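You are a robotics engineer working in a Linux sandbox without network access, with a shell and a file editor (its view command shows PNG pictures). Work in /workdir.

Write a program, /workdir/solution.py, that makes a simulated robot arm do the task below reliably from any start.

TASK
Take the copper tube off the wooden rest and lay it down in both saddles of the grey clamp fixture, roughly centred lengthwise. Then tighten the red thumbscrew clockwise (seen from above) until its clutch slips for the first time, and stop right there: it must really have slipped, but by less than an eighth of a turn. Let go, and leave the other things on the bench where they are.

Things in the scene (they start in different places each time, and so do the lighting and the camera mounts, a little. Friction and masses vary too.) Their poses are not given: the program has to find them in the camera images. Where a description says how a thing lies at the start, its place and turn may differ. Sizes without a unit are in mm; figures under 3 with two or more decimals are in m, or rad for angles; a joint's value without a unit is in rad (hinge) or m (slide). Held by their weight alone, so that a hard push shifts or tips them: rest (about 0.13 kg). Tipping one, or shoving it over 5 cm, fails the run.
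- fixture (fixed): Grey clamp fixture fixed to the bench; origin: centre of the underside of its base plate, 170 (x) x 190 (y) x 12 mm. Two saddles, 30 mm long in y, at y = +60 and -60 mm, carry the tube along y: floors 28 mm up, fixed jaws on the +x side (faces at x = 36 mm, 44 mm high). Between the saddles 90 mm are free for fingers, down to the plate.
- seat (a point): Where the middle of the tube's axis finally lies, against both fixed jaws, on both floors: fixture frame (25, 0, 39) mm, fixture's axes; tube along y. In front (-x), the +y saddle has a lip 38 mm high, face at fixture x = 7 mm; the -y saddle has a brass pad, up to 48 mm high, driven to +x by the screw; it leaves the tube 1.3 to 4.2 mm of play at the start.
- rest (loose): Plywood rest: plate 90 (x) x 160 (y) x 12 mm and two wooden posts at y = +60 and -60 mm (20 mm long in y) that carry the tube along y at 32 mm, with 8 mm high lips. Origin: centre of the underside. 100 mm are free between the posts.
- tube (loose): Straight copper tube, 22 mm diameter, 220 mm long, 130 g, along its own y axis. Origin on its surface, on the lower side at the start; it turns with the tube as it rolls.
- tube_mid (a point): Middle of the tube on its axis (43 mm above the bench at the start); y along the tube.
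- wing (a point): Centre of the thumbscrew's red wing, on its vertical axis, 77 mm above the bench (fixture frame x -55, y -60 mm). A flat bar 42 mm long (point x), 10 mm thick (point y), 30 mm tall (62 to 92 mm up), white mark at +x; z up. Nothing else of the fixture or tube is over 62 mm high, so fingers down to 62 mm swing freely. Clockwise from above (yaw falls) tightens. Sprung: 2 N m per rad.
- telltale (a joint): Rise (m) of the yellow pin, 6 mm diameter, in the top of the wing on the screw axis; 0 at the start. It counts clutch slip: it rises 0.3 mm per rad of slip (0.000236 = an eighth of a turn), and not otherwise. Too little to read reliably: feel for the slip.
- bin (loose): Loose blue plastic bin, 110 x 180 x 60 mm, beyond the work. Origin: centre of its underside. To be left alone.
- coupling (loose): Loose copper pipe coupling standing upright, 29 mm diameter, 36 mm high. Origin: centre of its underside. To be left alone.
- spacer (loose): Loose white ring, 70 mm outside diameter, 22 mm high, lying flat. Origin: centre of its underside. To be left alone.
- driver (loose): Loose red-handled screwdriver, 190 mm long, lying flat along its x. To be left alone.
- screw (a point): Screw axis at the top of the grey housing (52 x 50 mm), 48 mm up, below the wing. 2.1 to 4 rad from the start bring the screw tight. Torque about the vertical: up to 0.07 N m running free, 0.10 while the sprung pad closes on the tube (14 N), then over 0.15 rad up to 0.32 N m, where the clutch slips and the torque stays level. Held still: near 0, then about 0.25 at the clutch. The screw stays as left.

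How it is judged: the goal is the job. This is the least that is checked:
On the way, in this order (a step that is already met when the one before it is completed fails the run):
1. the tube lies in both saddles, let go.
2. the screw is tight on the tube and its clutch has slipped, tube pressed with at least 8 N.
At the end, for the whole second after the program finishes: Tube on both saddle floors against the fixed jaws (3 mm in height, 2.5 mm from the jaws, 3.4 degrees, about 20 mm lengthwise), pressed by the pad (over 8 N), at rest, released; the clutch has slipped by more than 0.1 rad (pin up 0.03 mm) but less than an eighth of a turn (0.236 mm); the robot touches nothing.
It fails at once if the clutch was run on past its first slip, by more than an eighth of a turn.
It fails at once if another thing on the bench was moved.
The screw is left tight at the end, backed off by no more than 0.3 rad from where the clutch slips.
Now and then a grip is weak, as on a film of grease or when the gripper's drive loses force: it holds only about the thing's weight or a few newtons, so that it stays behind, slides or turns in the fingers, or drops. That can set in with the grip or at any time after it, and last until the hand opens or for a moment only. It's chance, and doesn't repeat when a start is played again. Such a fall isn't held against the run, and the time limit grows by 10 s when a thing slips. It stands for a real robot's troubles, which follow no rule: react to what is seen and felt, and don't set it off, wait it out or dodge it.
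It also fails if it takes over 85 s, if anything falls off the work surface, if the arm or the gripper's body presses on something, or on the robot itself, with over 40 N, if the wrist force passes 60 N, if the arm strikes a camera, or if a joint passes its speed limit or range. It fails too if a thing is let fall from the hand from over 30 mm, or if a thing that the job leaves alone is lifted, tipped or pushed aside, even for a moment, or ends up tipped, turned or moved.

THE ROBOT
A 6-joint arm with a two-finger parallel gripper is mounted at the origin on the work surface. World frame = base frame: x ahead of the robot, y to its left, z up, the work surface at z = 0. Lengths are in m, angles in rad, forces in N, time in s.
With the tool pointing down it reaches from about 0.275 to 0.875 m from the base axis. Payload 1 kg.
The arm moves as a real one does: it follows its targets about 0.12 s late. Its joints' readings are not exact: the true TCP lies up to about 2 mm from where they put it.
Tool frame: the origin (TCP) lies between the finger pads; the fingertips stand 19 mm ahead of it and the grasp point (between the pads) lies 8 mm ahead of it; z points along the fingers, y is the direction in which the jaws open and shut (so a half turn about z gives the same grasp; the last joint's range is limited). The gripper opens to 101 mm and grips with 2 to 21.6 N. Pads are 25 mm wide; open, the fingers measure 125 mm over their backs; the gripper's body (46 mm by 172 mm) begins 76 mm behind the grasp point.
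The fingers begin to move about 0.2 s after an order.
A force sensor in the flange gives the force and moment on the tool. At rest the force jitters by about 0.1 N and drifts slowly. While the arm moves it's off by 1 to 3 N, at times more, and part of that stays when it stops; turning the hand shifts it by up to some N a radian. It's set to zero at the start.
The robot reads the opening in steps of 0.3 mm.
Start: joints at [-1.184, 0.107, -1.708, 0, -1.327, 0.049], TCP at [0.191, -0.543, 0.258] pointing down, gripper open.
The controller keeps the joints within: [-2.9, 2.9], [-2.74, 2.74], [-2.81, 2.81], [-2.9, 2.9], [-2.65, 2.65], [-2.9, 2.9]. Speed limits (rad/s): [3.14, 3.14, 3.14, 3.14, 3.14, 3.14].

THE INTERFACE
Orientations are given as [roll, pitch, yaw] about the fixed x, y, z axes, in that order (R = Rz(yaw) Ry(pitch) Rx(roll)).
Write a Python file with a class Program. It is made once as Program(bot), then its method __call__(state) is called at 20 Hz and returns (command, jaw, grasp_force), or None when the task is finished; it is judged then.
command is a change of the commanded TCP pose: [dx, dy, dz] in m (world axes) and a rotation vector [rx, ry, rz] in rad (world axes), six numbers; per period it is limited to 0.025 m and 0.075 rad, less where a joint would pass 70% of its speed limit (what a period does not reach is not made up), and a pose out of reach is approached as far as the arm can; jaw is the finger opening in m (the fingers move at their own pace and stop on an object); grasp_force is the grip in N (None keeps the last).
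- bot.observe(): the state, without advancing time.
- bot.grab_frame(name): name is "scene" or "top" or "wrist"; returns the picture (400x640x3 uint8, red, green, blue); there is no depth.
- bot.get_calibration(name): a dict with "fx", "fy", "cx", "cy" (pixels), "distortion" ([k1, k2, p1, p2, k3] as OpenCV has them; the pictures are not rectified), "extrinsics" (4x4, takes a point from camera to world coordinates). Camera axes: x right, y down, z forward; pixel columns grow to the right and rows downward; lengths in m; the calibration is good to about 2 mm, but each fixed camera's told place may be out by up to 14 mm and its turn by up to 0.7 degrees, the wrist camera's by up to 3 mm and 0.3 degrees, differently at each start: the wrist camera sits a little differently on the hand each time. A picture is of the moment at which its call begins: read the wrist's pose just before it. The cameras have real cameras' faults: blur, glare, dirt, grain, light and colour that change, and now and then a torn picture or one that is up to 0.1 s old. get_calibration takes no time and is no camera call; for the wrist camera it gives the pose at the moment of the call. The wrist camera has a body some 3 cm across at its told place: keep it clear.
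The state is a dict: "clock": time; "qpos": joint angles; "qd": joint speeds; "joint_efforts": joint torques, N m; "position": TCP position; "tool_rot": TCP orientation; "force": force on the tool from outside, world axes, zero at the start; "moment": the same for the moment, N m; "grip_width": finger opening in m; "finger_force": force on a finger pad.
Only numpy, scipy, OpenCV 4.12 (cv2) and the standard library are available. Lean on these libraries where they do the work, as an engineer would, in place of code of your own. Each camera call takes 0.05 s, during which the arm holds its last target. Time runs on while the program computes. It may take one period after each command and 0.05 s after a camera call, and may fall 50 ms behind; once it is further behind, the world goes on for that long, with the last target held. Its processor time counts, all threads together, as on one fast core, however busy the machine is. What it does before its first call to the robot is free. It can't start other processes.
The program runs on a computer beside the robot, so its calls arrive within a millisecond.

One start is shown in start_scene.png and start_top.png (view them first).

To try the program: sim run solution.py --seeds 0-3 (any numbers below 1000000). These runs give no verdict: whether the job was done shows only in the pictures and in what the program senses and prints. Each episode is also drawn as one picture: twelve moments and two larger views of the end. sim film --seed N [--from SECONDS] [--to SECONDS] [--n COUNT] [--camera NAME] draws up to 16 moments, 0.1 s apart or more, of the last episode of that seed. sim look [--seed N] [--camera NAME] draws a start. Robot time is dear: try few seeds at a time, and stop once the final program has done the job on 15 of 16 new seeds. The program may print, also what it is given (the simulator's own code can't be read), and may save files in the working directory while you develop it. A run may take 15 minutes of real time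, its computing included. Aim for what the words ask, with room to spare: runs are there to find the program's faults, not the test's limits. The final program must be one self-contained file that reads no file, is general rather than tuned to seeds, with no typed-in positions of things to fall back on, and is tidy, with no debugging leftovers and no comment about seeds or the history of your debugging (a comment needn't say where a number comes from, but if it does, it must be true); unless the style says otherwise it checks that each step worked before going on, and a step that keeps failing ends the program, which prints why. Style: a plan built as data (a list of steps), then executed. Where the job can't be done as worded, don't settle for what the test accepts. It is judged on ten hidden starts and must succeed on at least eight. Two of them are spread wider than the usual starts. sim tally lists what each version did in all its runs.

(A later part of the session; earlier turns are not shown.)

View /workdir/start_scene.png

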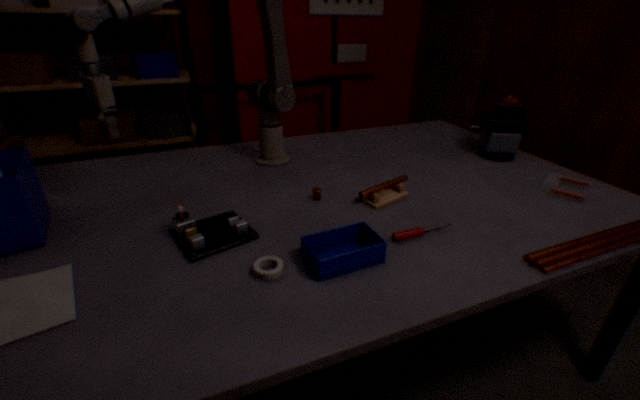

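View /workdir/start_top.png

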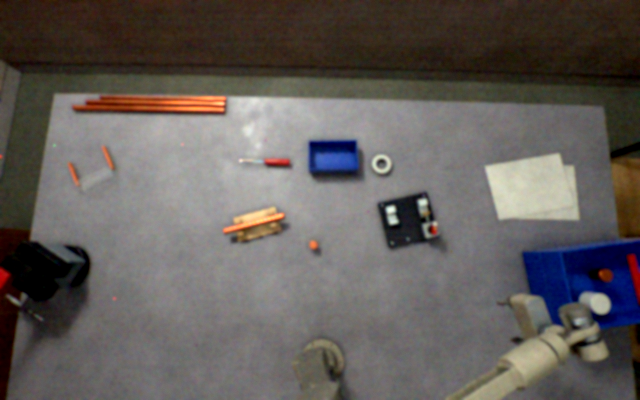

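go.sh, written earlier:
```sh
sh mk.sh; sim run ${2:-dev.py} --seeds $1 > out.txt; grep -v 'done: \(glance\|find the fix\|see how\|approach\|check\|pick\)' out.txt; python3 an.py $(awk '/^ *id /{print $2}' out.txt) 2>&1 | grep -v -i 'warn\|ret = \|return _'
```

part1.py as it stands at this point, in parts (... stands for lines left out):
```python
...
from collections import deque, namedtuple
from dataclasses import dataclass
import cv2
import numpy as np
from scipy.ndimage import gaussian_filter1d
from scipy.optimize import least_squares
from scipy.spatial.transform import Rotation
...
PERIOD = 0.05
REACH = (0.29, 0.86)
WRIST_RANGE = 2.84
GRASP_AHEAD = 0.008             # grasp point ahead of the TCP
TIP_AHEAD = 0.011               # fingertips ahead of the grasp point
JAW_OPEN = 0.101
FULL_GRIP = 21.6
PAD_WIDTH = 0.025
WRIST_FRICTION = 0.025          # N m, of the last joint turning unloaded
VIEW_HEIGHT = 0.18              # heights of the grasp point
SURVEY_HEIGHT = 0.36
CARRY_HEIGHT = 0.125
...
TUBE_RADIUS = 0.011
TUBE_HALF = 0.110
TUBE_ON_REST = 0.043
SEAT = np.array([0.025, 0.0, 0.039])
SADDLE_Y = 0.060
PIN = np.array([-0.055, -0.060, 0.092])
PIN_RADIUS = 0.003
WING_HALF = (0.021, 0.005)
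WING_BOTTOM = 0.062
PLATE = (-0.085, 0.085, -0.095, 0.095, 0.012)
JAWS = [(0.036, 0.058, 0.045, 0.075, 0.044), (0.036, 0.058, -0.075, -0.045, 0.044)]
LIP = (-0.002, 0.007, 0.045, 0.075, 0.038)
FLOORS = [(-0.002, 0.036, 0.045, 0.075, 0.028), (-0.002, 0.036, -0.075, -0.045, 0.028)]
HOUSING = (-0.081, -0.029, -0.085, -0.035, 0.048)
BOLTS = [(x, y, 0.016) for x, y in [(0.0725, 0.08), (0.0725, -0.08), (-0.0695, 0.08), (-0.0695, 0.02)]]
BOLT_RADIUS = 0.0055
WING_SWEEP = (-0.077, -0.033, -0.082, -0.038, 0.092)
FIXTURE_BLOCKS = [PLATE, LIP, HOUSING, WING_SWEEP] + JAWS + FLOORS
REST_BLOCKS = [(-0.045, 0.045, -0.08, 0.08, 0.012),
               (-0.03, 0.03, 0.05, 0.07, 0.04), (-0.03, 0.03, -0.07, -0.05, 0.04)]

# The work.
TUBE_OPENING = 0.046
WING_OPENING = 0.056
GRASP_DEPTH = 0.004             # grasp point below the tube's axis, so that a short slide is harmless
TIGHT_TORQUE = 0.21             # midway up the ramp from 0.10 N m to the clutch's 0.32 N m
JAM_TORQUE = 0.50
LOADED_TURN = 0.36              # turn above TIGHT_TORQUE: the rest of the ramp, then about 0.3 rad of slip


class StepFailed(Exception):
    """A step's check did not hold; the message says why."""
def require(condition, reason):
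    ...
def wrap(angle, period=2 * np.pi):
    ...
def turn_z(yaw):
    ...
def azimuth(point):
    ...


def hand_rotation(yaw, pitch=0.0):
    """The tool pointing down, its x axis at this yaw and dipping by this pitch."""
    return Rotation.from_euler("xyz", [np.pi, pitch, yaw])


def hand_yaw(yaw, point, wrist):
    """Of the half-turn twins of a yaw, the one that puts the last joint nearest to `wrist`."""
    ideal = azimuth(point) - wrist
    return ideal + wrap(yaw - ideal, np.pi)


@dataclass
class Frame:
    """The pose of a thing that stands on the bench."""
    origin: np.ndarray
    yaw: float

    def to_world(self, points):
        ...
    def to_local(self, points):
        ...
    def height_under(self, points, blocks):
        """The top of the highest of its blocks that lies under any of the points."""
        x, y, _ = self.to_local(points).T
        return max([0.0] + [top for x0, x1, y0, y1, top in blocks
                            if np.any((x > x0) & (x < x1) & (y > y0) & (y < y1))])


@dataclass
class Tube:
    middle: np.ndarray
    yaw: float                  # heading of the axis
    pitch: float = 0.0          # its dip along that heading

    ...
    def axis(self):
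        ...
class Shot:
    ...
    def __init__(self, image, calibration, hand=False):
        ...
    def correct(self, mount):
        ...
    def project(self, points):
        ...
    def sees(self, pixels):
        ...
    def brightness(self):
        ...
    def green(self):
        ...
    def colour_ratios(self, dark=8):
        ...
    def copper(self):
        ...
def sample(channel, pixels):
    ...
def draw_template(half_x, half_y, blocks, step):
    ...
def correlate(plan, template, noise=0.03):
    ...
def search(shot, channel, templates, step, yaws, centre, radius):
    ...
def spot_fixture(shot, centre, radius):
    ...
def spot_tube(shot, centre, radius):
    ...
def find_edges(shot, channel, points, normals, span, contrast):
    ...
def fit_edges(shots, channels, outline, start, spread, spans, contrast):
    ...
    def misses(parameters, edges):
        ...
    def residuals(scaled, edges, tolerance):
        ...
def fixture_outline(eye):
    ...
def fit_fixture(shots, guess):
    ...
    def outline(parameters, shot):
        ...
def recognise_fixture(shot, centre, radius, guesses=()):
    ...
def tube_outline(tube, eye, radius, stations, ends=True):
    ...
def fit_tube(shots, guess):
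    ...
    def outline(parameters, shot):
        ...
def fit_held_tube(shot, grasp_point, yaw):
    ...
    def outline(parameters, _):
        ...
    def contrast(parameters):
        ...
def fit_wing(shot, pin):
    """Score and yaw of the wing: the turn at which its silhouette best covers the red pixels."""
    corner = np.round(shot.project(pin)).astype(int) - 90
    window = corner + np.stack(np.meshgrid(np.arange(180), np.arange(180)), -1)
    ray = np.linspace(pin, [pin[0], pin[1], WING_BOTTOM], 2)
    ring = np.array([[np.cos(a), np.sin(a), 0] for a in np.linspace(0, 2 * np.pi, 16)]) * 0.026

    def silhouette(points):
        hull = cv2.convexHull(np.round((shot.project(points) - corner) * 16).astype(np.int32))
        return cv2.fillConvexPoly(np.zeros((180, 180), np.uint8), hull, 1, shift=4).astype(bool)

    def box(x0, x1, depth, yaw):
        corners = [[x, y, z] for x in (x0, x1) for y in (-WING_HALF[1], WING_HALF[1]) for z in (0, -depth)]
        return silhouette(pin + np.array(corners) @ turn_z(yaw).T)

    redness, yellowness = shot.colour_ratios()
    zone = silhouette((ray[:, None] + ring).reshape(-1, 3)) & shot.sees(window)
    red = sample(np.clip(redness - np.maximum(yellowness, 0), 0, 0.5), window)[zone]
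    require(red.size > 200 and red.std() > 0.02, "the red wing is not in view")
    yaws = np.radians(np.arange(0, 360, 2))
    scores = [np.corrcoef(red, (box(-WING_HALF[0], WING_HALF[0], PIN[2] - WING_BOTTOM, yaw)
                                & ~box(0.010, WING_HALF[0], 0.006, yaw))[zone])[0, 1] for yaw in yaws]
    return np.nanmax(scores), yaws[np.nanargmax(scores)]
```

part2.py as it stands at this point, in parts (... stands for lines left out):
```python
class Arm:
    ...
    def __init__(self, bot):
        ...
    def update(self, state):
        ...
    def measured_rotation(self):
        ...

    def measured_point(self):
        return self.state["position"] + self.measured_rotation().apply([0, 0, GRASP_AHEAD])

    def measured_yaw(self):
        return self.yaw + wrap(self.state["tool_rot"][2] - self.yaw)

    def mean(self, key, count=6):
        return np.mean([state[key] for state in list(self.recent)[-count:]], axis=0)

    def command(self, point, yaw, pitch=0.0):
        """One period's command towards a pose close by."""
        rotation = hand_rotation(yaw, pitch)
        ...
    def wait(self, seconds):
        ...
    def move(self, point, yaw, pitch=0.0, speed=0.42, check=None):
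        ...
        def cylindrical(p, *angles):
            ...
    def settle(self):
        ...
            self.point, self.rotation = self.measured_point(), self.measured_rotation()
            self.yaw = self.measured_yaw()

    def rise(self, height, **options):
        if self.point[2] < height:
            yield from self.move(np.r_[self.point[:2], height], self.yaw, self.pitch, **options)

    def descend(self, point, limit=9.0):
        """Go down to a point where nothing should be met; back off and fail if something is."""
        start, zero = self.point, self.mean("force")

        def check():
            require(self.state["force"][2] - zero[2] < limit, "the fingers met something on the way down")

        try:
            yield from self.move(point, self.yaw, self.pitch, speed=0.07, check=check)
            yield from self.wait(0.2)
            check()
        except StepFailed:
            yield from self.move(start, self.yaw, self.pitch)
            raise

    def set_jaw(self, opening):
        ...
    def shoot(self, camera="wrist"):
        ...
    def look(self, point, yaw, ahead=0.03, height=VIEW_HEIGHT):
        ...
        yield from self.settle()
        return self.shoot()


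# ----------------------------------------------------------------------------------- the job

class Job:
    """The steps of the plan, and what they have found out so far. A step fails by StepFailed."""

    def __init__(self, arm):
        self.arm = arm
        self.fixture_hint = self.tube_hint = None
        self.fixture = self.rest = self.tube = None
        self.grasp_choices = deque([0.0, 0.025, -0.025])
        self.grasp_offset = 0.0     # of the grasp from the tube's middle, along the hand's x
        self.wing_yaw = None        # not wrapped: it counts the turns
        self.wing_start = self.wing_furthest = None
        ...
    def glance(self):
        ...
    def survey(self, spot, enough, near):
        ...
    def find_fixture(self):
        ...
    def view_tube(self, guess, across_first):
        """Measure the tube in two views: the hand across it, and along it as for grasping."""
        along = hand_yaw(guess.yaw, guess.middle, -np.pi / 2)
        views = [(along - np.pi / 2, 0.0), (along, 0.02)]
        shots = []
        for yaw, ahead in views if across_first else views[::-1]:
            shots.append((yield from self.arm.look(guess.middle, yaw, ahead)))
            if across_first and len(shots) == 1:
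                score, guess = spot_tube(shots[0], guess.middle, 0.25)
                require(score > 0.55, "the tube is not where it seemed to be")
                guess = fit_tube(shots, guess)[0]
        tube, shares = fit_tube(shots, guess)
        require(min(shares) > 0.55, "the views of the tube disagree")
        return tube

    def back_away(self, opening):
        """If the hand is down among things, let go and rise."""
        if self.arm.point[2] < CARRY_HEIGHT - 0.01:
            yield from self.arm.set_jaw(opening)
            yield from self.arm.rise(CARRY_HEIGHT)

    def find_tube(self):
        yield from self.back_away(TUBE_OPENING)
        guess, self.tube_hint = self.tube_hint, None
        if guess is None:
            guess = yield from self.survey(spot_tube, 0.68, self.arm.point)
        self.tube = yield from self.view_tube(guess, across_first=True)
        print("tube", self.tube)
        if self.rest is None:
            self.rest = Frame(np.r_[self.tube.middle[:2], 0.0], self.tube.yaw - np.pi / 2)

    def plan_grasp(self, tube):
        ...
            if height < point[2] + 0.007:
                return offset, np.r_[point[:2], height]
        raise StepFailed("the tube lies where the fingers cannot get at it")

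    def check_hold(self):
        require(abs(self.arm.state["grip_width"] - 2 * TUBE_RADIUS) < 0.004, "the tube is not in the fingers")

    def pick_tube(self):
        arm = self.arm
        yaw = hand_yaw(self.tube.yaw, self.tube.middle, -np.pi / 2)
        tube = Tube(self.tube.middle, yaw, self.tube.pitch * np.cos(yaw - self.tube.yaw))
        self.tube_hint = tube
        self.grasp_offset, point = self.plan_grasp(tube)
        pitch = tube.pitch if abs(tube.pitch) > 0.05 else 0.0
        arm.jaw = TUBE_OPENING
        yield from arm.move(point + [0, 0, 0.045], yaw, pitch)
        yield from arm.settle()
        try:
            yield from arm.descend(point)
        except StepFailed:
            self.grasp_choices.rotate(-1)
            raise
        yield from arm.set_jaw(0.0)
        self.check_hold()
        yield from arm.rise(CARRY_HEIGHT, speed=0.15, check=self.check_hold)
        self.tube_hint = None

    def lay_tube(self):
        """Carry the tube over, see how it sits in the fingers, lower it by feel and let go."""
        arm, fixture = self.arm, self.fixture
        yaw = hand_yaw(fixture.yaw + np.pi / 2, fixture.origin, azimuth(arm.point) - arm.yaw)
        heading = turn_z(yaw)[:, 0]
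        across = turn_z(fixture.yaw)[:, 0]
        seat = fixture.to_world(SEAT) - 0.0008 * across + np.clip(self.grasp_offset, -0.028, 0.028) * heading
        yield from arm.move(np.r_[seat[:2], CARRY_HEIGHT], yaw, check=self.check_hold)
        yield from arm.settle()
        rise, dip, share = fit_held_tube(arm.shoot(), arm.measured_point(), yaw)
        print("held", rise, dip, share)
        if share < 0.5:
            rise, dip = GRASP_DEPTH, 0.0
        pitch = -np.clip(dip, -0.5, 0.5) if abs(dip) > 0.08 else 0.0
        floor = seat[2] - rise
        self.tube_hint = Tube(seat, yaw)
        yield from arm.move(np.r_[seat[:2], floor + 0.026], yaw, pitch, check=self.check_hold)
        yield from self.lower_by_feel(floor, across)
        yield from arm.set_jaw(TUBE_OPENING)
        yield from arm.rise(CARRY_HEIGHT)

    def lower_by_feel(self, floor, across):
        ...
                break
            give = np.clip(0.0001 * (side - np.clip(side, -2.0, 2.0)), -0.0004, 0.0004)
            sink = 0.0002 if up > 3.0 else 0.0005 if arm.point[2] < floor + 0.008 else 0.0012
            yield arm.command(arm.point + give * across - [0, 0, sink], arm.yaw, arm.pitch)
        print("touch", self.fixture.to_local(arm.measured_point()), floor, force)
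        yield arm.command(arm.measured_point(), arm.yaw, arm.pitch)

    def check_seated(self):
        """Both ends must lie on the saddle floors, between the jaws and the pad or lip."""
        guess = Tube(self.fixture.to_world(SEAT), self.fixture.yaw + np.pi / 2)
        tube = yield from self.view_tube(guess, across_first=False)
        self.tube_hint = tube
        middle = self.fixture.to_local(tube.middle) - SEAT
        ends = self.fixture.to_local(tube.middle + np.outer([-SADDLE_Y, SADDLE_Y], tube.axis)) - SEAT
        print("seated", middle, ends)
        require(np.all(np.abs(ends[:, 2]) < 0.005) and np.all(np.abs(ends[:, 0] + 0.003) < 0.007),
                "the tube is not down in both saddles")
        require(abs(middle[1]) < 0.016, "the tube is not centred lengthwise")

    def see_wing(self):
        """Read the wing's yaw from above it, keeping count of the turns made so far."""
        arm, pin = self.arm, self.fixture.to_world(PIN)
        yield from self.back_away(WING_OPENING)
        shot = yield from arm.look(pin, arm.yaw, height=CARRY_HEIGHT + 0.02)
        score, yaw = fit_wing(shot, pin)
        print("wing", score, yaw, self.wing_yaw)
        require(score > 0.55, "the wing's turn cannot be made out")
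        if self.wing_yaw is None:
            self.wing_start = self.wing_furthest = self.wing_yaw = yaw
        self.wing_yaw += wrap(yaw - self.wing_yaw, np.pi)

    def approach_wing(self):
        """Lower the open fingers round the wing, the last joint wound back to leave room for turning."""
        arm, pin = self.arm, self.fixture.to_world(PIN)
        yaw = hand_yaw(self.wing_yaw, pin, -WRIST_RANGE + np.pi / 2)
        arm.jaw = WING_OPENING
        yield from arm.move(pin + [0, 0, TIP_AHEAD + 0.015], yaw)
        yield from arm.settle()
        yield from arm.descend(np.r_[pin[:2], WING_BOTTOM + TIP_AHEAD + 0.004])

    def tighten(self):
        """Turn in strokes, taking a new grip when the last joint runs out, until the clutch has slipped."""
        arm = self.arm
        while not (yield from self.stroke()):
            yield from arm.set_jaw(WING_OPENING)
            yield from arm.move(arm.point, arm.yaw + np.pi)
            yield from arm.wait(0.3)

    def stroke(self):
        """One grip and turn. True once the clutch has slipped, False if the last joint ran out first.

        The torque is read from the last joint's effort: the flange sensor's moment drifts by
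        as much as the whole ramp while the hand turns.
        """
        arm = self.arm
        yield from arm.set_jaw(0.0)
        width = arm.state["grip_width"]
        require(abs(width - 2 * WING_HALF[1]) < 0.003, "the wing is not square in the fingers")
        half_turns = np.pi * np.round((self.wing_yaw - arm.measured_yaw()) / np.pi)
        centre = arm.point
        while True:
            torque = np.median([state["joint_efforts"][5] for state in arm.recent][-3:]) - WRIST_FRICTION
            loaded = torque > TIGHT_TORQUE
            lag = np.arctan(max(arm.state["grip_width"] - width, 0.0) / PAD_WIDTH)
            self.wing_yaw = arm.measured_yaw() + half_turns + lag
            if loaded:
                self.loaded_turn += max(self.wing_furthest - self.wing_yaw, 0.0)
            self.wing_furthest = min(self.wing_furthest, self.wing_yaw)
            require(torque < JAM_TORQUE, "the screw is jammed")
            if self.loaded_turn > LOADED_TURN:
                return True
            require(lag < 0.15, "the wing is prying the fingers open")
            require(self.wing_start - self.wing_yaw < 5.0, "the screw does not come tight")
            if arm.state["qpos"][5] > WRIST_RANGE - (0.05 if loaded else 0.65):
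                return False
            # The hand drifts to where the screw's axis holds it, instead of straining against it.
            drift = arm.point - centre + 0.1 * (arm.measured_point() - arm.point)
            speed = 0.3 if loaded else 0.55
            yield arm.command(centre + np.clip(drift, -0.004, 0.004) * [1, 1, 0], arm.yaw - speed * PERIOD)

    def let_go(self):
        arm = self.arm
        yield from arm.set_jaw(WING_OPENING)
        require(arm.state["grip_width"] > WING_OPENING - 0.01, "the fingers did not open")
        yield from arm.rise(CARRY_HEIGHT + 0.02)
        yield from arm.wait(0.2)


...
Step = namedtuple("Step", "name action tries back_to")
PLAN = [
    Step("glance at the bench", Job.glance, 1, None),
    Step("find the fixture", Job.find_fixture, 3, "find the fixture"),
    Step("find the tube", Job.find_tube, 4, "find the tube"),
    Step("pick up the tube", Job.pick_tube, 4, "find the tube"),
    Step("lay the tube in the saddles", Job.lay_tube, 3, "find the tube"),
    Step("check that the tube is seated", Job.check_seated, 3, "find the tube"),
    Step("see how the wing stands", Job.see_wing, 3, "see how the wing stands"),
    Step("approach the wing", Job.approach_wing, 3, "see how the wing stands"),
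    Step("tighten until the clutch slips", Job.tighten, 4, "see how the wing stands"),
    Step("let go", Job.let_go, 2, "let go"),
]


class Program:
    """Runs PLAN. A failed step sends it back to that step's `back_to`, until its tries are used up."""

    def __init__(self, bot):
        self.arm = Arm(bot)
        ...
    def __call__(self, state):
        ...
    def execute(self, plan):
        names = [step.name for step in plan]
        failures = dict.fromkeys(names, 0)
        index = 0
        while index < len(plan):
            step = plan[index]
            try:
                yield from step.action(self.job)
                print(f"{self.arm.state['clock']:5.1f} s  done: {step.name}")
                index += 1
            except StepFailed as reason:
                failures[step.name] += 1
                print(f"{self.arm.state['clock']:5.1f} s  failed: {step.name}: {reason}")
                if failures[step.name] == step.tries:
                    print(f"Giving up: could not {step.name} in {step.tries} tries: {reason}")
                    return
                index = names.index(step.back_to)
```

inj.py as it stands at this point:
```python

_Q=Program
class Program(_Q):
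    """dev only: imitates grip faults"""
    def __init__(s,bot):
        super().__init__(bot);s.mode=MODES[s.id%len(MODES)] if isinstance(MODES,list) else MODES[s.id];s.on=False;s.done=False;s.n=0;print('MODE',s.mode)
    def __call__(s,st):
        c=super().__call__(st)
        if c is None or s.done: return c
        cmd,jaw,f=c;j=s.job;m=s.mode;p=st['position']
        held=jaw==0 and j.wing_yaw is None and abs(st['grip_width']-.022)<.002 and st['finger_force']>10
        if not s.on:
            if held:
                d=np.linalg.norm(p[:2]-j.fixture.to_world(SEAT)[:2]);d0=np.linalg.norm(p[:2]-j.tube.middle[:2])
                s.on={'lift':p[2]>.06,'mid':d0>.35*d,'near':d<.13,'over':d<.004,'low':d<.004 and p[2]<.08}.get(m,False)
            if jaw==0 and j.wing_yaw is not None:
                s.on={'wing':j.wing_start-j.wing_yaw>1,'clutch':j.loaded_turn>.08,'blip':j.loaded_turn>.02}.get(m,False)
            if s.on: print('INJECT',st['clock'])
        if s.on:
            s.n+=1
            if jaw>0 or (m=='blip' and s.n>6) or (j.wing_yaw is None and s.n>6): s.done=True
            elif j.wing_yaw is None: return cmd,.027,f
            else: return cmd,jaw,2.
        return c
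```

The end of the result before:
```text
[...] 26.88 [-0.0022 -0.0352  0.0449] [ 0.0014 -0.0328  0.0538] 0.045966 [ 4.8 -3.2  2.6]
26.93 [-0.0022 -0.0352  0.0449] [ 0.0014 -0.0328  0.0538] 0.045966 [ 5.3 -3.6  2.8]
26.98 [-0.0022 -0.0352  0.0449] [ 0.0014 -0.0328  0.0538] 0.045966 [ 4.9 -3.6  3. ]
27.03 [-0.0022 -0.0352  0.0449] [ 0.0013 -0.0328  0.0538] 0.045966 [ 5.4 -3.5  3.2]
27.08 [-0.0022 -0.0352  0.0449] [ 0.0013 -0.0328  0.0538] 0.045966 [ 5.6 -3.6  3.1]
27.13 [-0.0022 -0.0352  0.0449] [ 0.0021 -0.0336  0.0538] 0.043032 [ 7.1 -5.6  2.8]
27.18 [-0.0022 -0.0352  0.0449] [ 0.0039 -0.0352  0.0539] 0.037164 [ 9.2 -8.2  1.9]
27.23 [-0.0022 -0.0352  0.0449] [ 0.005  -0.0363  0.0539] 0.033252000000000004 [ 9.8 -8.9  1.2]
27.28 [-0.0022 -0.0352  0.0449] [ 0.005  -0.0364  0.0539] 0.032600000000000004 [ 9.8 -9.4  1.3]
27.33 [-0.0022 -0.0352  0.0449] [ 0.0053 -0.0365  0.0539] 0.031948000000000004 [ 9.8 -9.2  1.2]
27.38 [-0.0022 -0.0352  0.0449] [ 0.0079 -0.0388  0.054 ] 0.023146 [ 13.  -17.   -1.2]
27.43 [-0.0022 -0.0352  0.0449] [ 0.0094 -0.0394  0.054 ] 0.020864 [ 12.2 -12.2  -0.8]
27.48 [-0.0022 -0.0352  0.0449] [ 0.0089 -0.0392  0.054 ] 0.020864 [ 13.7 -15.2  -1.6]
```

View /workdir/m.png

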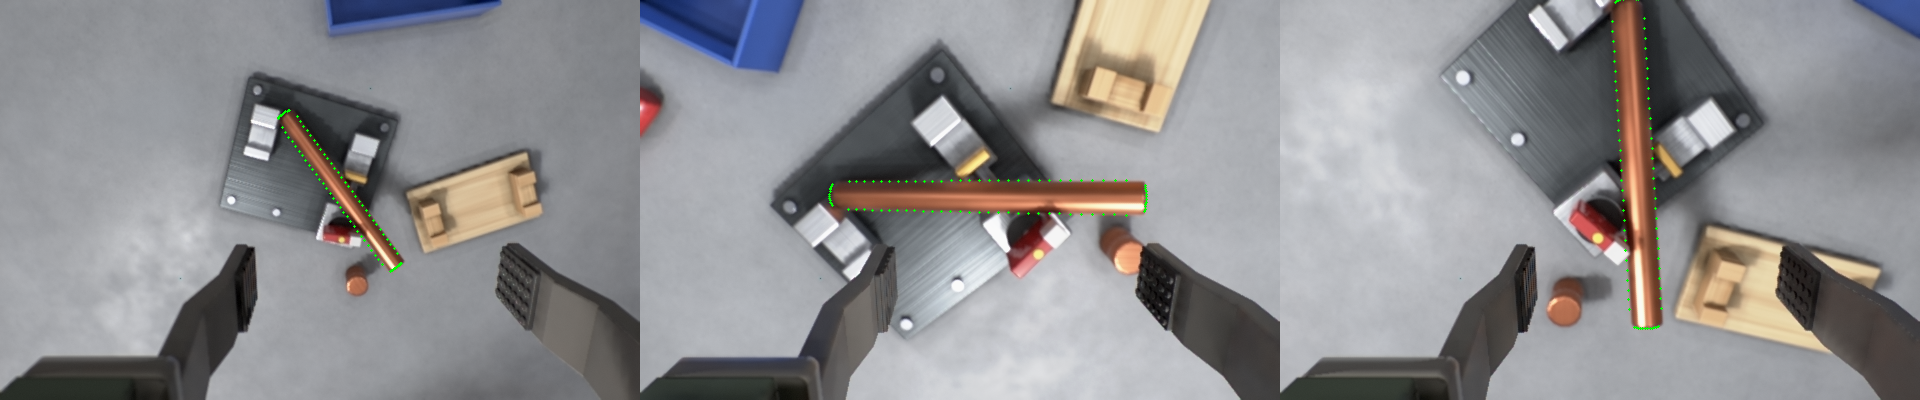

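```bash
cd /workdir; python3 - <<'E'
import re
s=open('part1.py').read()
def rep(a,b):
    global s
    assert a in s,a
    s=s.replace(a,b)
def cut(a,b,new):
    global s
    i=s.index(a);j=s.index(b,i);s=s[:i]+new+s[j:]
rep("FIXTURE_BLOCKS = [PLATE, LIP, HOUSING, WING_SWEEP]","PAD_AND_ROD = (-0.029, 0.014, -0.075, -0.045, 0.048)\nFIXTURE_BLOCKS = [PLATE, LIP, HOUSING, PAD_AND_ROD, WING_SWEEP]")
cut("def hand_yaw","@dataclass",'''def hand_yaw(yaw, point, wrist):
    """Of the half-turn twins of a yaw, the one that keeps the last joint in range, near to `wrist`."""
    spare = WRIST_RANGE - np.pi / 2
    ideal = azimuth(point) - np.clip(wrist, -spare, spare)
    return ideal + wrap(yaw - ideal, np.pi)


''')
rep('''    scores = [np.corrcoef(red, (box(-WING_HALF[0], WING_HALF[0], PIN[2] - WING_BOTTOM, yaw)
                                & ~box(0.010, WING_HALF[0], 0.006, yaw))[zone])[0, 1] for yaw in yaws]
    return np.nanmax(scores), yaws[np.nanargmax(scores)]''','''    scores = []
    for yaw in yaws:
        wing = box(-WING_HALF[0], WING_HALF[0], PIN[2] - WING_BOTTOM, yaw)
        white_mark = box(0.010, WING_HALF[0], 0.006, yaw)
        scores.append(np.nan_to_num(np.corrcoef(red, (wing & ~white_mark)[zone])[0, 1]))
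    return max(scores), yaws[np.argmax(scores)]''')
rep("ray = np.linspace(pin, [pin[0], pin[1], WING_BOTTOM], 2)","spindle = np.array([pin, [pin[0], pin[1], WING_BOTTOM]])");rep("ray[:, None]","spindle[:, None]")
open('part1.py','w').write(s)

s=open('part2.py').read()
s=re.sub(r'\n *print\("(fixture|tube|held|touch|seated|wing)".*','',s)
rep('''    def mean(self''','''    def wrist(self):
        return self.state["qpos"][5]

    def mean(self''')
rep("def descend(self, point, limit=9.0)","def descend(self, point, limit=6.0)")
rep('''require(self.state["force"][2] - zero[2] < limit, "the''','''require(np.linalg.norm(self.state["force"] - zero) < limit, "the''')
rep('''"""The steps of the plan, and what they have found out so far. A step fails by StepFailed."""''','''"""The steps of the plan, and what they have found out so far.

    A step yields commands, may return a note on its result, and raises StepFailed if its check fails.
    """''')
rep("score > 0.55, \"the tube","score > 0.6, \"the tube");rep("min(shares) > 0.55","min(shares) > 0.6")
rep("yaw = hand_yaw(self.tube.yaw, self.tube.middle, -np.pi / 2)","yaw = hand_yaw(self.tube.yaw, self.tube.middle, arm.wrist())")
rep("azimuth(arm.point) - arm.yaw)","arm.wrist())")
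rep('arm.state["qpos"][5] > WRIST','arm.wrist() > WRIST')
rep("hand_yaw(self.wing_yaw, pin, -WRIST_RANGE + np.pi / 2)","hand_yaw(self.wing_yaw, pin, -WRIST_RANGE)")
rep('''        self.check_hold()
        yield from arm.rise(''','''        self.check_hold()
        require(arm.mean("finger_force", 2) > FULL_GRIP / 3, "the grip is too weak to lift with")
        yield from arm.rise(''')
rep('''    def pick_tube(self):
''','''    def pick_tube(self):
        """Grasp the tube near its middle and lift it, watching that it comes along."""
''')
rep('''    def find_tube(self):
''','''    def find_tube(self):
        """Measure the tube where it is thought to be; with no idea of that, search for it first."""
''')
rep('''        if self.rest is None:
''','''        if self.rest is None:       # at first the rest lies under the tube
''')
rep('''        seat = fixture.to_world(SEAT) - 0.0008 * across + np.clip(self.grasp_offset, -0.028, 0.028) * heading
''','''        seat = fixture.to_world(SEAT) - SEAT_GAP * across + np.clip(self.grasp_offset, -0.028, 0.028) * heading
''')
cut("    def check_seated","    def see_wing",'''    def check_tube(self, gap):
        """The tube must lie on both saddle floors, centred, at most `gap` from the fixed jaws."""
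        guess = Tube(self.fixture.to_world(SEAT), self.fixture.yaw + np.pi / 2)
        tube = self.tube_hint = yield from self.view_tube(guess, across_first=False)
        ends = self.fixture.to_local(tube.middle + np.outer([-SADDLE_Y, SADDLE_Y], tube.axis)) - SEAT
        sideways, height, lengthwise = np.abs(ends[:, 0]).max(), np.abs(ends[:, 2]).max(), ends[:, 1].mean()
        note = f"off the seat by {sideways * 1e3:.1f} mm across, {height * 1e3:.1f} up, {lengthwise * 1e3:.1f} along"
        require(sideways < gap and height < 0.006 and abs(lengthwise) < 0.016, f"the tube is {note}")
        return note

    def check_seated(self):
        return (yield from self.check_tube(gap=0.009))

    def check_clamped(self):
        return (yield from self.check_tube(gap=0.0025))

''')
rep('''            yield from arm.move(arm.point, arm.yaw + np.pi)
            yield from arm.wait(0.3)
''','''            require(arm.state["grip_width"] > WING_OPENING - 0.005, "the fingers did not open")
            yield from arm.move(arm.point, arm.yaw + np.pi)
            yield from arm.wait(0.3)
        return (f"turned {self.wing_start - self.wing_yaw:.2f} rad, the last {self.loaded_turn:.2f} under load,"
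                f" ending at {arm.mean('joint_efforts')[5] - WRIST_FRICTION:.2f} N m")
''')
rep('''    def let_go(self):
''','''    def let_go(self):
        """Open without turning back, and rise clear of the wing."""
''')
rep('''"let go"),
]''','''"let go"),
    Step("check that the tube is clamped", Job.check_clamped, 1, None),
]''')
rep('''                yield from step.action(self.job)
                print(f"{self.arm.state['clock']:5.1f} s  done: {step.name}")''','''                note = yield from step.action(self.job)
                print(f"{self.arm.state['clock']:5.1f} s  done: {step.name}" + (f" ({note})" if note else ""))''')
rep("could not {step.name} in {step.tries} tries: {reason}","'{step.name}' failed {step.tries} time(s): {reason}")
open('part2.py','w').write(s)
s=open('part1.py').read()
rep("TIGHT_TORQUE = 0.21 ","SEAT_GAP = 0.0008               # the tube goes down this far from the fixed jaws, within its play\nTIGHT_TORQUE = 0.21 ")
open('part1.py','w').write(s)
s=open('inj.py').read()
rep("        if c is None or s.done","        if s.mode=='blind' and st['clock']<.2: s.job.fixture_hint=None;s.job.tube_hint=Tube(np.array([.74,.24,.02]),1.3)\n        if c is None or s.done")
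open('inj.py','w').write(s)
E
sed -i 's/approach\\|check\\|pick/approach\\|let go/' go.sh
echo "MODES={81424:'mid',32560:'blind',49213:'mid',55975:'mid',42847:'mid'}" > modes.py; sh go.sh 10,11,12,13,16 devi.py | cut -c1-170
```

```text
seed 10: ran (57.95 s, 1.6 s of it while the program computed)
  peaks (forces smoothed over 0.04 s; joint_speed as a share of its limit): {'wrist_N': 5.79, 'joint_speed': 0.47}
  printed:
    id 81424
    MODE mid
     13.1 s  done: find the tube
     17.1 s  done: pick up the tube
    INJECT 17.6833
     18.0 s  failed: lay the tube in the saddles: the tube is not in the fingers
     24.2 s  done: find the tube
     28.3 s  done: pick up the tube
     34.2 s  done: lay the tube in the saddles
     37.3 s  done: check that the tube is seated (off the seat by 0.2 mm across, 1.6 up, -7.6 along)
     49.1 s  done: tighten until the clutch slips (turned 3.07 rad, the last 0.36 under load, ending at 0.33 N m)
     56.4 s  done: check that the tube is clamped (off the seat by 0.4 mm across, 1.1 up, -7.6 along)
seed 11: ran (66.42 s, 2.27 s of it while the program computed)
  peaks (forces smoothed over 0.04 s; joint_speed as a share of its limit): {'wrist_N': 4.87, 'joint_speed': 0.56}
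  printed:
    id 32560
    MODE blind
     16.1 s  failed: find the tube: the tube is not where it seemed to be
     29.1 s  done: find the tube
     33.1 s  done: pick up the tube
     40.1 s  done: lay the tube in the saddles
     43.2 s  done: check that the tube is seated (off the seat by 0.5 mm across, 2.9 up, -0.3 along)
     57.6 s  done: tighten until the clutch slips (turned 3.97 rad, the last 0.36 under load, ending at 0.33 N m)
     64.8 s  done: check that the tube is clamped (off the seat by 0.3 mm across, 1.9 up, -0.1 along)
seed 12: ran (64.93 s, 1.53 s of it while the program computed)
  peaks (forces smoothed over 0.04 s; joint_speed as a share of its limit): {'wrist_N': 4.99, 'joint_speed': 0.49}
  printed:
    id 49213
    MODE mid
     13.2 s  done: find the tube
     17.3 s  done: pick up the tube
    INJECT 18.2167
     18.5 s  failed: lay the tube in the saddles: the tube is not in the fingers
     24.7 s  done: find the tube
     29.1 s  done: pick up the tube
     35.6 s  done: lay the tube in the saddles
     38.7 s  done: check that the tube is seated (off the seat by 0.4 mm across, 0.8 up, 0.3 along)
     56.0 s  done: tighten until the clutch slips (turned 3.99 rad, the last 0.36 under load, ending at 0.33 N m)
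     63.4 s  done: check that the tube is clamped (off the seat by 0.5 mm across, 0.9 up, 0.7 along)
seed 13: ran (60.6 s, 1.65 s of it while the program computed)
  peaks (forces smoothed over 0.04 s; joint_speed as a share of its limit): {'wrist_N': 5.44, 'joint_speed': 0.47}
  printed:
    id 55975
    MODE mid
     12.8 s  done: find the tube
     16.9 s  done: pick up the tube
    INJECT 17.7
     18.0 s  failed: lay the tube in the saddles: the tube is not in the fingers
     24.4 s  done: find the tube
     28.8 s  done: pick up the tube
     35.2 s  done: lay the tube in the saddles
     38.3 s  done: check that the tube is seated (off the seat by 0.9 mm across, 0.3 up, -0.6 along)
     51.7 s  done: tighten until the clutch slips (turned 3.62 rad, the last 0.37 under load, ending at 0.33 N m)
     59.0 s  done: check that the tube is clamped (off the seat by 0.7 mm across, 0.2 up, -0.3 along)
seed 16: ran (59.93 s, 1.28 s of it while the program computed)
  peaks (forces smoothed over 0.04 s; joint_speed as a share of its limit): {'wrist_N': 5.27, 'joint_speed': 0.46}
  printed:
    id 42847
    MODE mid
     12.9 s  done: find the tube
     17.0 s  done: pick up the tube
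    INJECT 18.025
     18.3 s  failed: lay the tube in the saddles: the tube is not in the fingers
     25.0 s  done: find the tube
     29.4 s  done: pick up the tube
     36.0 s  done: lay the tube in the saddles
     39.1 s  done: check that the tube is seated (off the seat by 0.7 mm across, 1.7 up, -0.6 along)
     51.0 s  done: tighten until the clutch slips (turned 3.11 rad, the last 0.37 under load, ending at 0.31 N m)
     58.3 s  done: check that the tube is clamped (off the seat by 0.7 mm across, 0.8 up, -0.4 along)
seed 10 drawn, picture: /workdir/pics/film_45_10.png
seed 11 drawn, picture: /workdir/pics/film_45_11.png
seed 12 drawn, picture: /workdir/pics/film_45_12.png
seed 13 drawn, picture: /workdir/pics/film_45_13.png
seed 16 drawn, picture: /workdir/pics/film_45_16.png
5 run
d/r_81424.pkl T 56.4 strokes 1 ramp 0.11 rad 0.23 Nm  SLIP 0.36 | eff free 0.114 max 0.142 level 0.347 | turned 3.07 q6 -2.22..1.74 weak ticks 14
d/r_32560.pkl T 64.8 strokes 1 ramp 0.11 rad 0.22 Nm  SLIP 0.36 | eff free 0.111 max 0.134 level 0.353 | turned 3.97 q6 -2.07..1.95 weak ticks 4
d/r_49213.pkl T 63.4 strokes 2 ramp 0.11 rad 0.22 Nm  SLIP 0.37 | eff free 0.107 max 0.139 level 0.346 | turned 3.99 q6 -1.82..2.26 weak ticks 17
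d/r_55975.pkl T 59.0 strokes 1 ramp 0.12 rad 0.23 Nm  SLIP 0.37 | eff free 0.111 max 0.130 level 0.351 | turned 3.63 q6 -2.75..1.64 weak ticks 14
d/r_42847.pkl T 58.3 strokes 1 ramp 0.13 rad 0.24 Nm  SLIP 0.36 | eff free 0.113 max 0.132 level 0.340 | turned 3.12 q6 -2.26..1.63 weak ticks 14
```

```bash
cd /workdir; sim film --seed 13 --from 17.4 --to 29 --n 12 --camera top; cat part2.py | sed -n '130,400p'; awk 'length>115' solution.py
```

View /workdir/pics/film_45_12.png

```text
picture: /workdir/pics/part_1_13.png

    A step yields commands, may return a note on its result, and raises StepFailed if its check fails.
    """

    def __init__(self, arm):
        self.arm = arm
        self.fixture_hint = self.tube_hint = None
        self.fixture = self.rest = self.tube = None
        self.grasp_choices = deque([0.0, 0.025, -0.025])
        self.grasp_offset = 0.0     # of the grasp from the tube's middle, along the hand's x
        self.wing_yaw = None        # not wrapped: it counts the turns
        self.wing_start = self.wing_furthest = None
        self.loaded_turn = 0.0      # how far the wing has advanced above TIGHT_TORQUE

    def glance(self):
        """Take rough places from the top camera; the wrist camera has to confirm them."""
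        shot = self.arm.shoot("top")
        centre = np.array([REACH[1] / 2, 0.0, TUBE_ON_REST])
        self.fixture_hint = spot_fixture(shot, centre, 0.75)[0]
        self.tube_hint = spot_tube(shot, centre, 0.75)[1]
        yield from self.arm.wait(PERIOD)

    def survey(self, spot, enough, near):
        """Search the bench from high up with the wrist camera, starting nearest to `near`."""
        yield from self.arm.rise(VIEW_HEIGHT)
        middle = np.mean(REACH)
        places = [middle * np.array([np.cos(angle), np.sin(angle), 0]) for angle in (-0.7, 0.0, 0.7)]
        best = (-1.0, None)
        for place in [near] + sorted(places, key=lambda place: np.linalg.norm(place - near)):
            shot = yield from self.arm.look(place, azimuth(place), 0.0, SURVEY_HEIGHT)
            best = max(best, spot(shot, np.r_[place[:2], 0.025], 0.45), key=lambda found: found[0])
            if best[0] > enough:
                break
        return best[1]

    def find_fixture(self):
        """Three views a quarter turn apart give its pose and the wrist camera's mounting error."""
        guess, self.fixture_hint = self.fixture_hint, None
        if guess is None:
            guess = yield from self.survey(recognise_fixture, 0.75, self.arm.point)
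        shots = []
        for turn in (-np.pi / 2, 0.0, np.pi / 2):
            shots.append((yield from self.arm.look(guess.origin, azimuth(guess.origin) + turn, 0.015)))
            if len(shots) == 1:
                share, guess = recognise_fixture(shots[0], guess.origin, 0.2, [guess])
                require(share > 0.5, "the fixture is not where it seemed to be")
        fixture, mount, shares = fit_fixture(shots, guess)
        require(np.median(shares) > 0.65 and min(shares) > 0.4, "the views of the fixture disagree")
        self.fixture, self.arm.mount = fixture, mount

    def view_tube(self, guess, across_first):
        """Measure the tube in two views: the hand across it, and along it as for grasping."""
        along = hand_yaw(guess.yaw, guess.middle, -np.pi / 2)
        views = [(along - np.pi / 2, 0.0), (along, 0.02)]
        shots = []
        for yaw, ahead in views if across_first else views[::-1]:
            shots.append((yield from self.arm.look(guess.middle, yaw, ahead)))
            if across_first and len(shots) == 1:
                score, guess = spot_tube(shots[0], guess.middle, 0.25)
                require(score > 0.6, "the tube is not where it seemed to be")
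                guess = fit_tube(shots, guess)[0]
        tube, shares = fit_tube(shots, guess)
        require(min(shares) > 0.6, "the views of the tube disagree")
        return tube

    def back_away(self, opening):
        """If the hand is down among things, let go and rise."""
        if self.arm.point[2] < CARRY_HEIGHT - 0.01:
            yield from self.arm.set_jaw(opening)
            yield from self.arm.rise(CARRY_HEIGHT)

    def find_tube(self):
        """Measure the tube where it is thought to be; with no idea of that, search for it first."""
        yield from self.back_away(TUBE_OPENING)
        guess, self.tube_hint = self.tube_hint, None
        if guess is None:
            guess = yield from self.survey(spot_tube, 0.68, self.arm.point)
        self.tube = yield from self.view_tube(guess, across_first=True)
        if self.rest is None:       # at first the rest lies under the tube
            self.rest = Frame(np.r_[self.tube.middle[:2], 0.0], self.tube.yaw - np.pi / 2)

    def plan_grasp(self, tube):
        """The offset along the tube, and the grasp point, at which the fingers clear what lies below."""
        footprint = np.array([[x, y, 0] for x in np.linspace(-0.016, 0.016, 5)
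                              for y in np.linspace(-0.036, 0.036, 13)]) @ turn_z(tube.yaw).T
        for offset in sorted(np.linspace(-0.04, 0.04, 17), key=lambda o: abs(o - self.grasp_choices[0])):
            point = tube.middle + offset * tube.axis
            ground = max(self.fixture.height_under(point + footprint, FIXTURE_BLOCKS),
                         self.rest.height_under(point + footprint, REST_BLOCKS))
            height = max(point[2] - GRASP_DEPTH, ground + TIP_AHEAD + 0.003)
            if height < point[2] + 0.007:
                return offset, np.r_[point[:2], height]
        raise StepFailed("the tube lies where the fingers cannot get at it")

    def check_hold(self):
        require(abs(self.arm.state["grip_width"] - 2 * TUBE_RADIUS) < 0.004, "the tube is not in the fingers")

    def pick_tube(self):
        """Grasp the tube near its middle and lift it, watching that it comes along."""
        arm = self.arm
        yaw = hand_yaw(self.tube.yaw, self.tube.middle, arm.wrist())
        tube = Tube(self.tube.middle, yaw, self.tube.pitch * np.cos(yaw - self.tube.yaw))
        self.tube_hint = tube
        self.grasp_offset, point = self.plan_grasp(tube)
        pitch = tube.pitch if abs(tube.pitch) > 0.05 else 0.0
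        arm.jaw = TUBE_OPENING
        yield from arm.move(point + [0, 0, 0.045], yaw, pitch)
        yield from arm.settle()
        try:
            yield from arm.descend(point)
        except StepFailed:
            self.grasp_choices.rotate(-1)
            raise
        yield from arm.set_jaw(0.0)
        self.check_hold()
        require(arm.mean("finger_force", 2) > FULL_GRIP / 3, "the grip is too weak to lift with")
        yield from arm.rise(CARRY_HEIGHT, speed=0.15, check=self.check_hold)
        self.tube_hint = None

    def lay_tube(self):
        """Carry the tube over, see how it sits in the fingers, lower it by feel and let go."""
        arm, fixture = self.arm, self.fixture
        yaw = hand_yaw(fixture.yaw + np.pi / 2, fixture.origin, arm.wrist())
        heading = turn_z(yaw)[:, 0]
        across = turn_z(fixture.yaw)[:, 0]
        seat = fixture.to_world(SEAT) - SEAT_GAP * across + np.clip(self.grasp_offset, -0.028, 0.028) * heading
        yield from arm.move(np.r_[seat[:2], CARRY_HEIGHT], yaw, check=self.check_hold)
        yield from arm.settle()
        rise, dip, share = fit_held_tube(arm.shoot(), arm.measured_point(), yaw)
        if share < 0.5:
            rise, dip = GRASP_DEPTH, 0.0
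        pitch = -np.clip(dip, -0.5, 0.5) if abs(dip) > 0.08 else 0.0
        floor = seat[2] - rise
        self.tube_hint = Tube(seat, yaw)
        yield from arm.move(np.r_[seat[:2], floor + 0.026], yaw, pitch, check=self.check_hold)
        yield from self.lower_by_feel(floor, across)
        yield from arm.set_jaw(TUBE_OPENING)
        yield from arm.rise(CARRY_HEIGHT)

    def lower_by_feel(self, floor, across):
        """Sink until the tube is borne from below, giving way to pushes along `across`."""
        arm = self.arm
        yield from arm.wait(0.4)
        zero = arm.mean("force", 4)
        while arm.point[2] > floor - 0.008:
            force = arm.mean("force", 2) - zero
            side, up = force @ across, force[2]
            if up > 15.0 or up > max(5.0, abs(side) / 0.6):
                break
            give = np.clip(0.0001 * (side - np.clip(side, -2.0, 2.0)), -0.0004, 0.0004)
            sink = 0.0002 if up > 3.0 else 0.0005 if arm.point[2] < floor + 0.008 else 0.0012
            yield arm.command(arm.point + give * across - [0, 0, sink], arm.yaw, arm.pitch)
        yield arm.command(arm.measured_point(), arm.yaw, arm.pitch)

    def check_tube(self, gap):
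        """The tube must lie on both saddle floors, centred, at most `gap` from the fixed jaws."""
        guess = Tube(self.fixture.to_world(SEAT), self.fixture.yaw + np.pi / 2)
        tube = self.tube_hint = yield from self.view_tube(guess, across_first=False)
        ends = self.fixture.to_local(tube.middle + np.outer([-SADDLE_Y, SADDLE_Y], tube.axis)) - SEAT
        sideways, height, lengthwise = np.abs(ends[:, 0]).max(), np.abs(ends[:, 2]).max(), ends[:, 1].mean()
        note = f"off the seat by {sideways * 1e3:.1f} mm across, {height * 1e3:.1f} up, {lengthwise * 1e3:.1f} along"
        require(sideways < gap and height < 0.006 and abs(lengthwise) < 0.016, f"the tube is {note}")
        return note

    def check_seated(self):
        return (yield from self.check_tube(gap=0.009))

    def check_clamped(self):
        return (yield from self.check_tube(gap=0.0025))

    def see_wing(self):
        """Read the wing's yaw from above it, keeping count of the turns made so far."""
        arm, pin = self.arm, self.fixture.to_world(PIN)
        yield from self.back_away(WING_OPENING)
        shot = yield from arm.look(pin, arm.yaw, height=CARRY_HEIGHT + 0.02)
        score, yaw = fit_wing(shot, pin)
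        require(score > 0.55, "the wing's turn cannot be made out")
        if self.wing_yaw is None:
            self.wing_start = self.wing_furthest = self.wing_yaw = yaw
        self.wing_yaw += wrap(yaw - self.wing_yaw, np.pi)

    def approach_wing(self):
        """Lower the open fingers round the wing, the last joint wound back to leave room for turning."""
        arm, pin = self.arm, self.fixture.to_world(PIN)
        yaw = hand_yaw(self.wing_yaw, pin, -WRIST_RANGE)
        arm.jaw = WING_OPENING
        yield from arm.move(pin + [0, 0, TIP_AHEAD + 0.015], yaw)
        yield from arm.settle()
        yield from arm.descend(np.r_[pin[:2], WING_BOTTOM + TIP_AHEAD + 0.004])

    def tighten(self):
        """Turn in strokes, taking a new grip when the last joint runs out, until the clutch has slipped."""
        arm = self.arm
        while not (yield from self.stroke()):
            yield from arm.set_jaw(WING_OPENING)
            require(arm.state["grip_width"] > WING_OPENING - 0.005, "the fingers did not open")
            yield from arm.move(arm.point, arm.yaw + np.pi)
            yield from arm.wait(0.3)
        return (f"turned {self.wing_start - self.wing_yaw:.2f} rad, the last {self.loaded_turn:.2f} under load,"
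                f" ending at {arm.mean('joint_efforts')[5] - WRIST_FRICTION:.2f} N m")

    def stroke(self):
        """One grip and turn. True once the clutch has slipped, False if the last joint ran out first.

        The torque is read from the last joint's effort: the flange sensor's moment drifts by
        as much as the whole ramp while the hand turns.
        """
        arm = self.arm
        yield from arm.set_jaw(0.0)
        width = arm.state["grip_width"]
        require(abs(width - 2 * WING_HALF[1]) < 0.003, "the wing is not square in the fingers")
        half_turns = np.pi * np.round((self.wing_yaw - arm.measured_yaw()) / np.pi)
        centre = arm.point
        while True:
            torque = np.median([state["joint_efforts"][5] for state in arm.recent][-3:]) - WRIST_FRICTION
            loaded = torque > TIGHT_TORQUE
            lag = np.arctan(max(arm.state["grip_width"] - width, 0.0) / PAD_WIDTH)
            self.wing_yaw = arm.measured_yaw() + half_turns + lag
            if loaded:
                self.loaded_turn += max(self.wing_furthest - self.wing_yaw, 0.0)
            self.wing_furthest = min(self.wing_furthest, self.wing_yaw)
            require(torque < JAM_TORQUE, "the screw is jammed")
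            if self.loaded_turn > LOADED_TURN:
                return True
            require(lag < 0.15, "the wing is prying the fingers open")
            require(self.wing_start - self.wing_yaw < 5.0, "the screw does not come tight")
            if arm.wrist() > WRIST_RANGE - (0.05 if loaded else 0.65):
                return False
            # The hand drifts to where the screw's axis holds it, instead of straining against it.
            drift = arm.point - centre + 0.1 * (arm.measured_point() - arm.point)
            speed = 0.3 if loaded else 0.55
            yield arm.command(centre + np.clip(drift, -0.004, 0.004) * [1, 1, 0], arm.yaw - speed * PERIOD)

    def let_go(self):
        """Open without turning back, and rise clear of the wing."""
        arm = self.arm
        yield from arm.set_jaw(WING_OPENING)
        require(arm.state["grip_width"] > WING_OPENING - 0.01, "the fingers did not open")
        yield from arm.rise(CARRY_HEIGHT + 0.02)
        yield from arm.wait(0.2)


# ---------------------------------------------------------------------------------- the plan

Step = namedtuple("Step", "name action tries back_to")

PLAN = [
    Step("glance at the bench", Job.glance, 1, None),
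    Step("find the fixture", Job.find_fixture, 3, "find the fixture"),
    Step("find the tube", Job.find_tube, 4, "find the tube"),
    Step("pick up the tube", Job.pick_tube, 4, "find the tube"),
    Step("lay the tube in the saddles", Job.lay_tube, 3, "find the tube"),
    Step("check that the tube is seated", Job.check_seated, 3, "find the tube"),
    Step("see how the wing stands", Job.see_wing, 3, "see how the wing stands"),
    Step("approach the wing", Job.approach_wing, 3, "see how the wing stands"),
    Step("tighten until the clutch slips", Job.tighten, 4, "see how the wing stands"),
    Step("let go", Job.let_go, 2, "let go"),
    Step("check that the tube is clamped", Job.check_clamped, 1, None),
]


class Program:
    """Runs PLAN. A failed step sends it back to that step's `back_to`, until its tries are used up."""

    def __init__(self, bot):
        self.arm = Arm(bot)
        self.job = Job(self.arm)
        self.commands = self.execute(PLAN)

    def __call__(self, state):
        self.arm.update(state)
            require(np.linalg.norm(self.state["force"] - zero) < limit, "the fingers met something on the way down")
        note = f"off the seat by {sideways * 1e3:.1f} mm across, {height * 1e3:.1f} up, {lengthwise * 1e3:.1f} along"
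```

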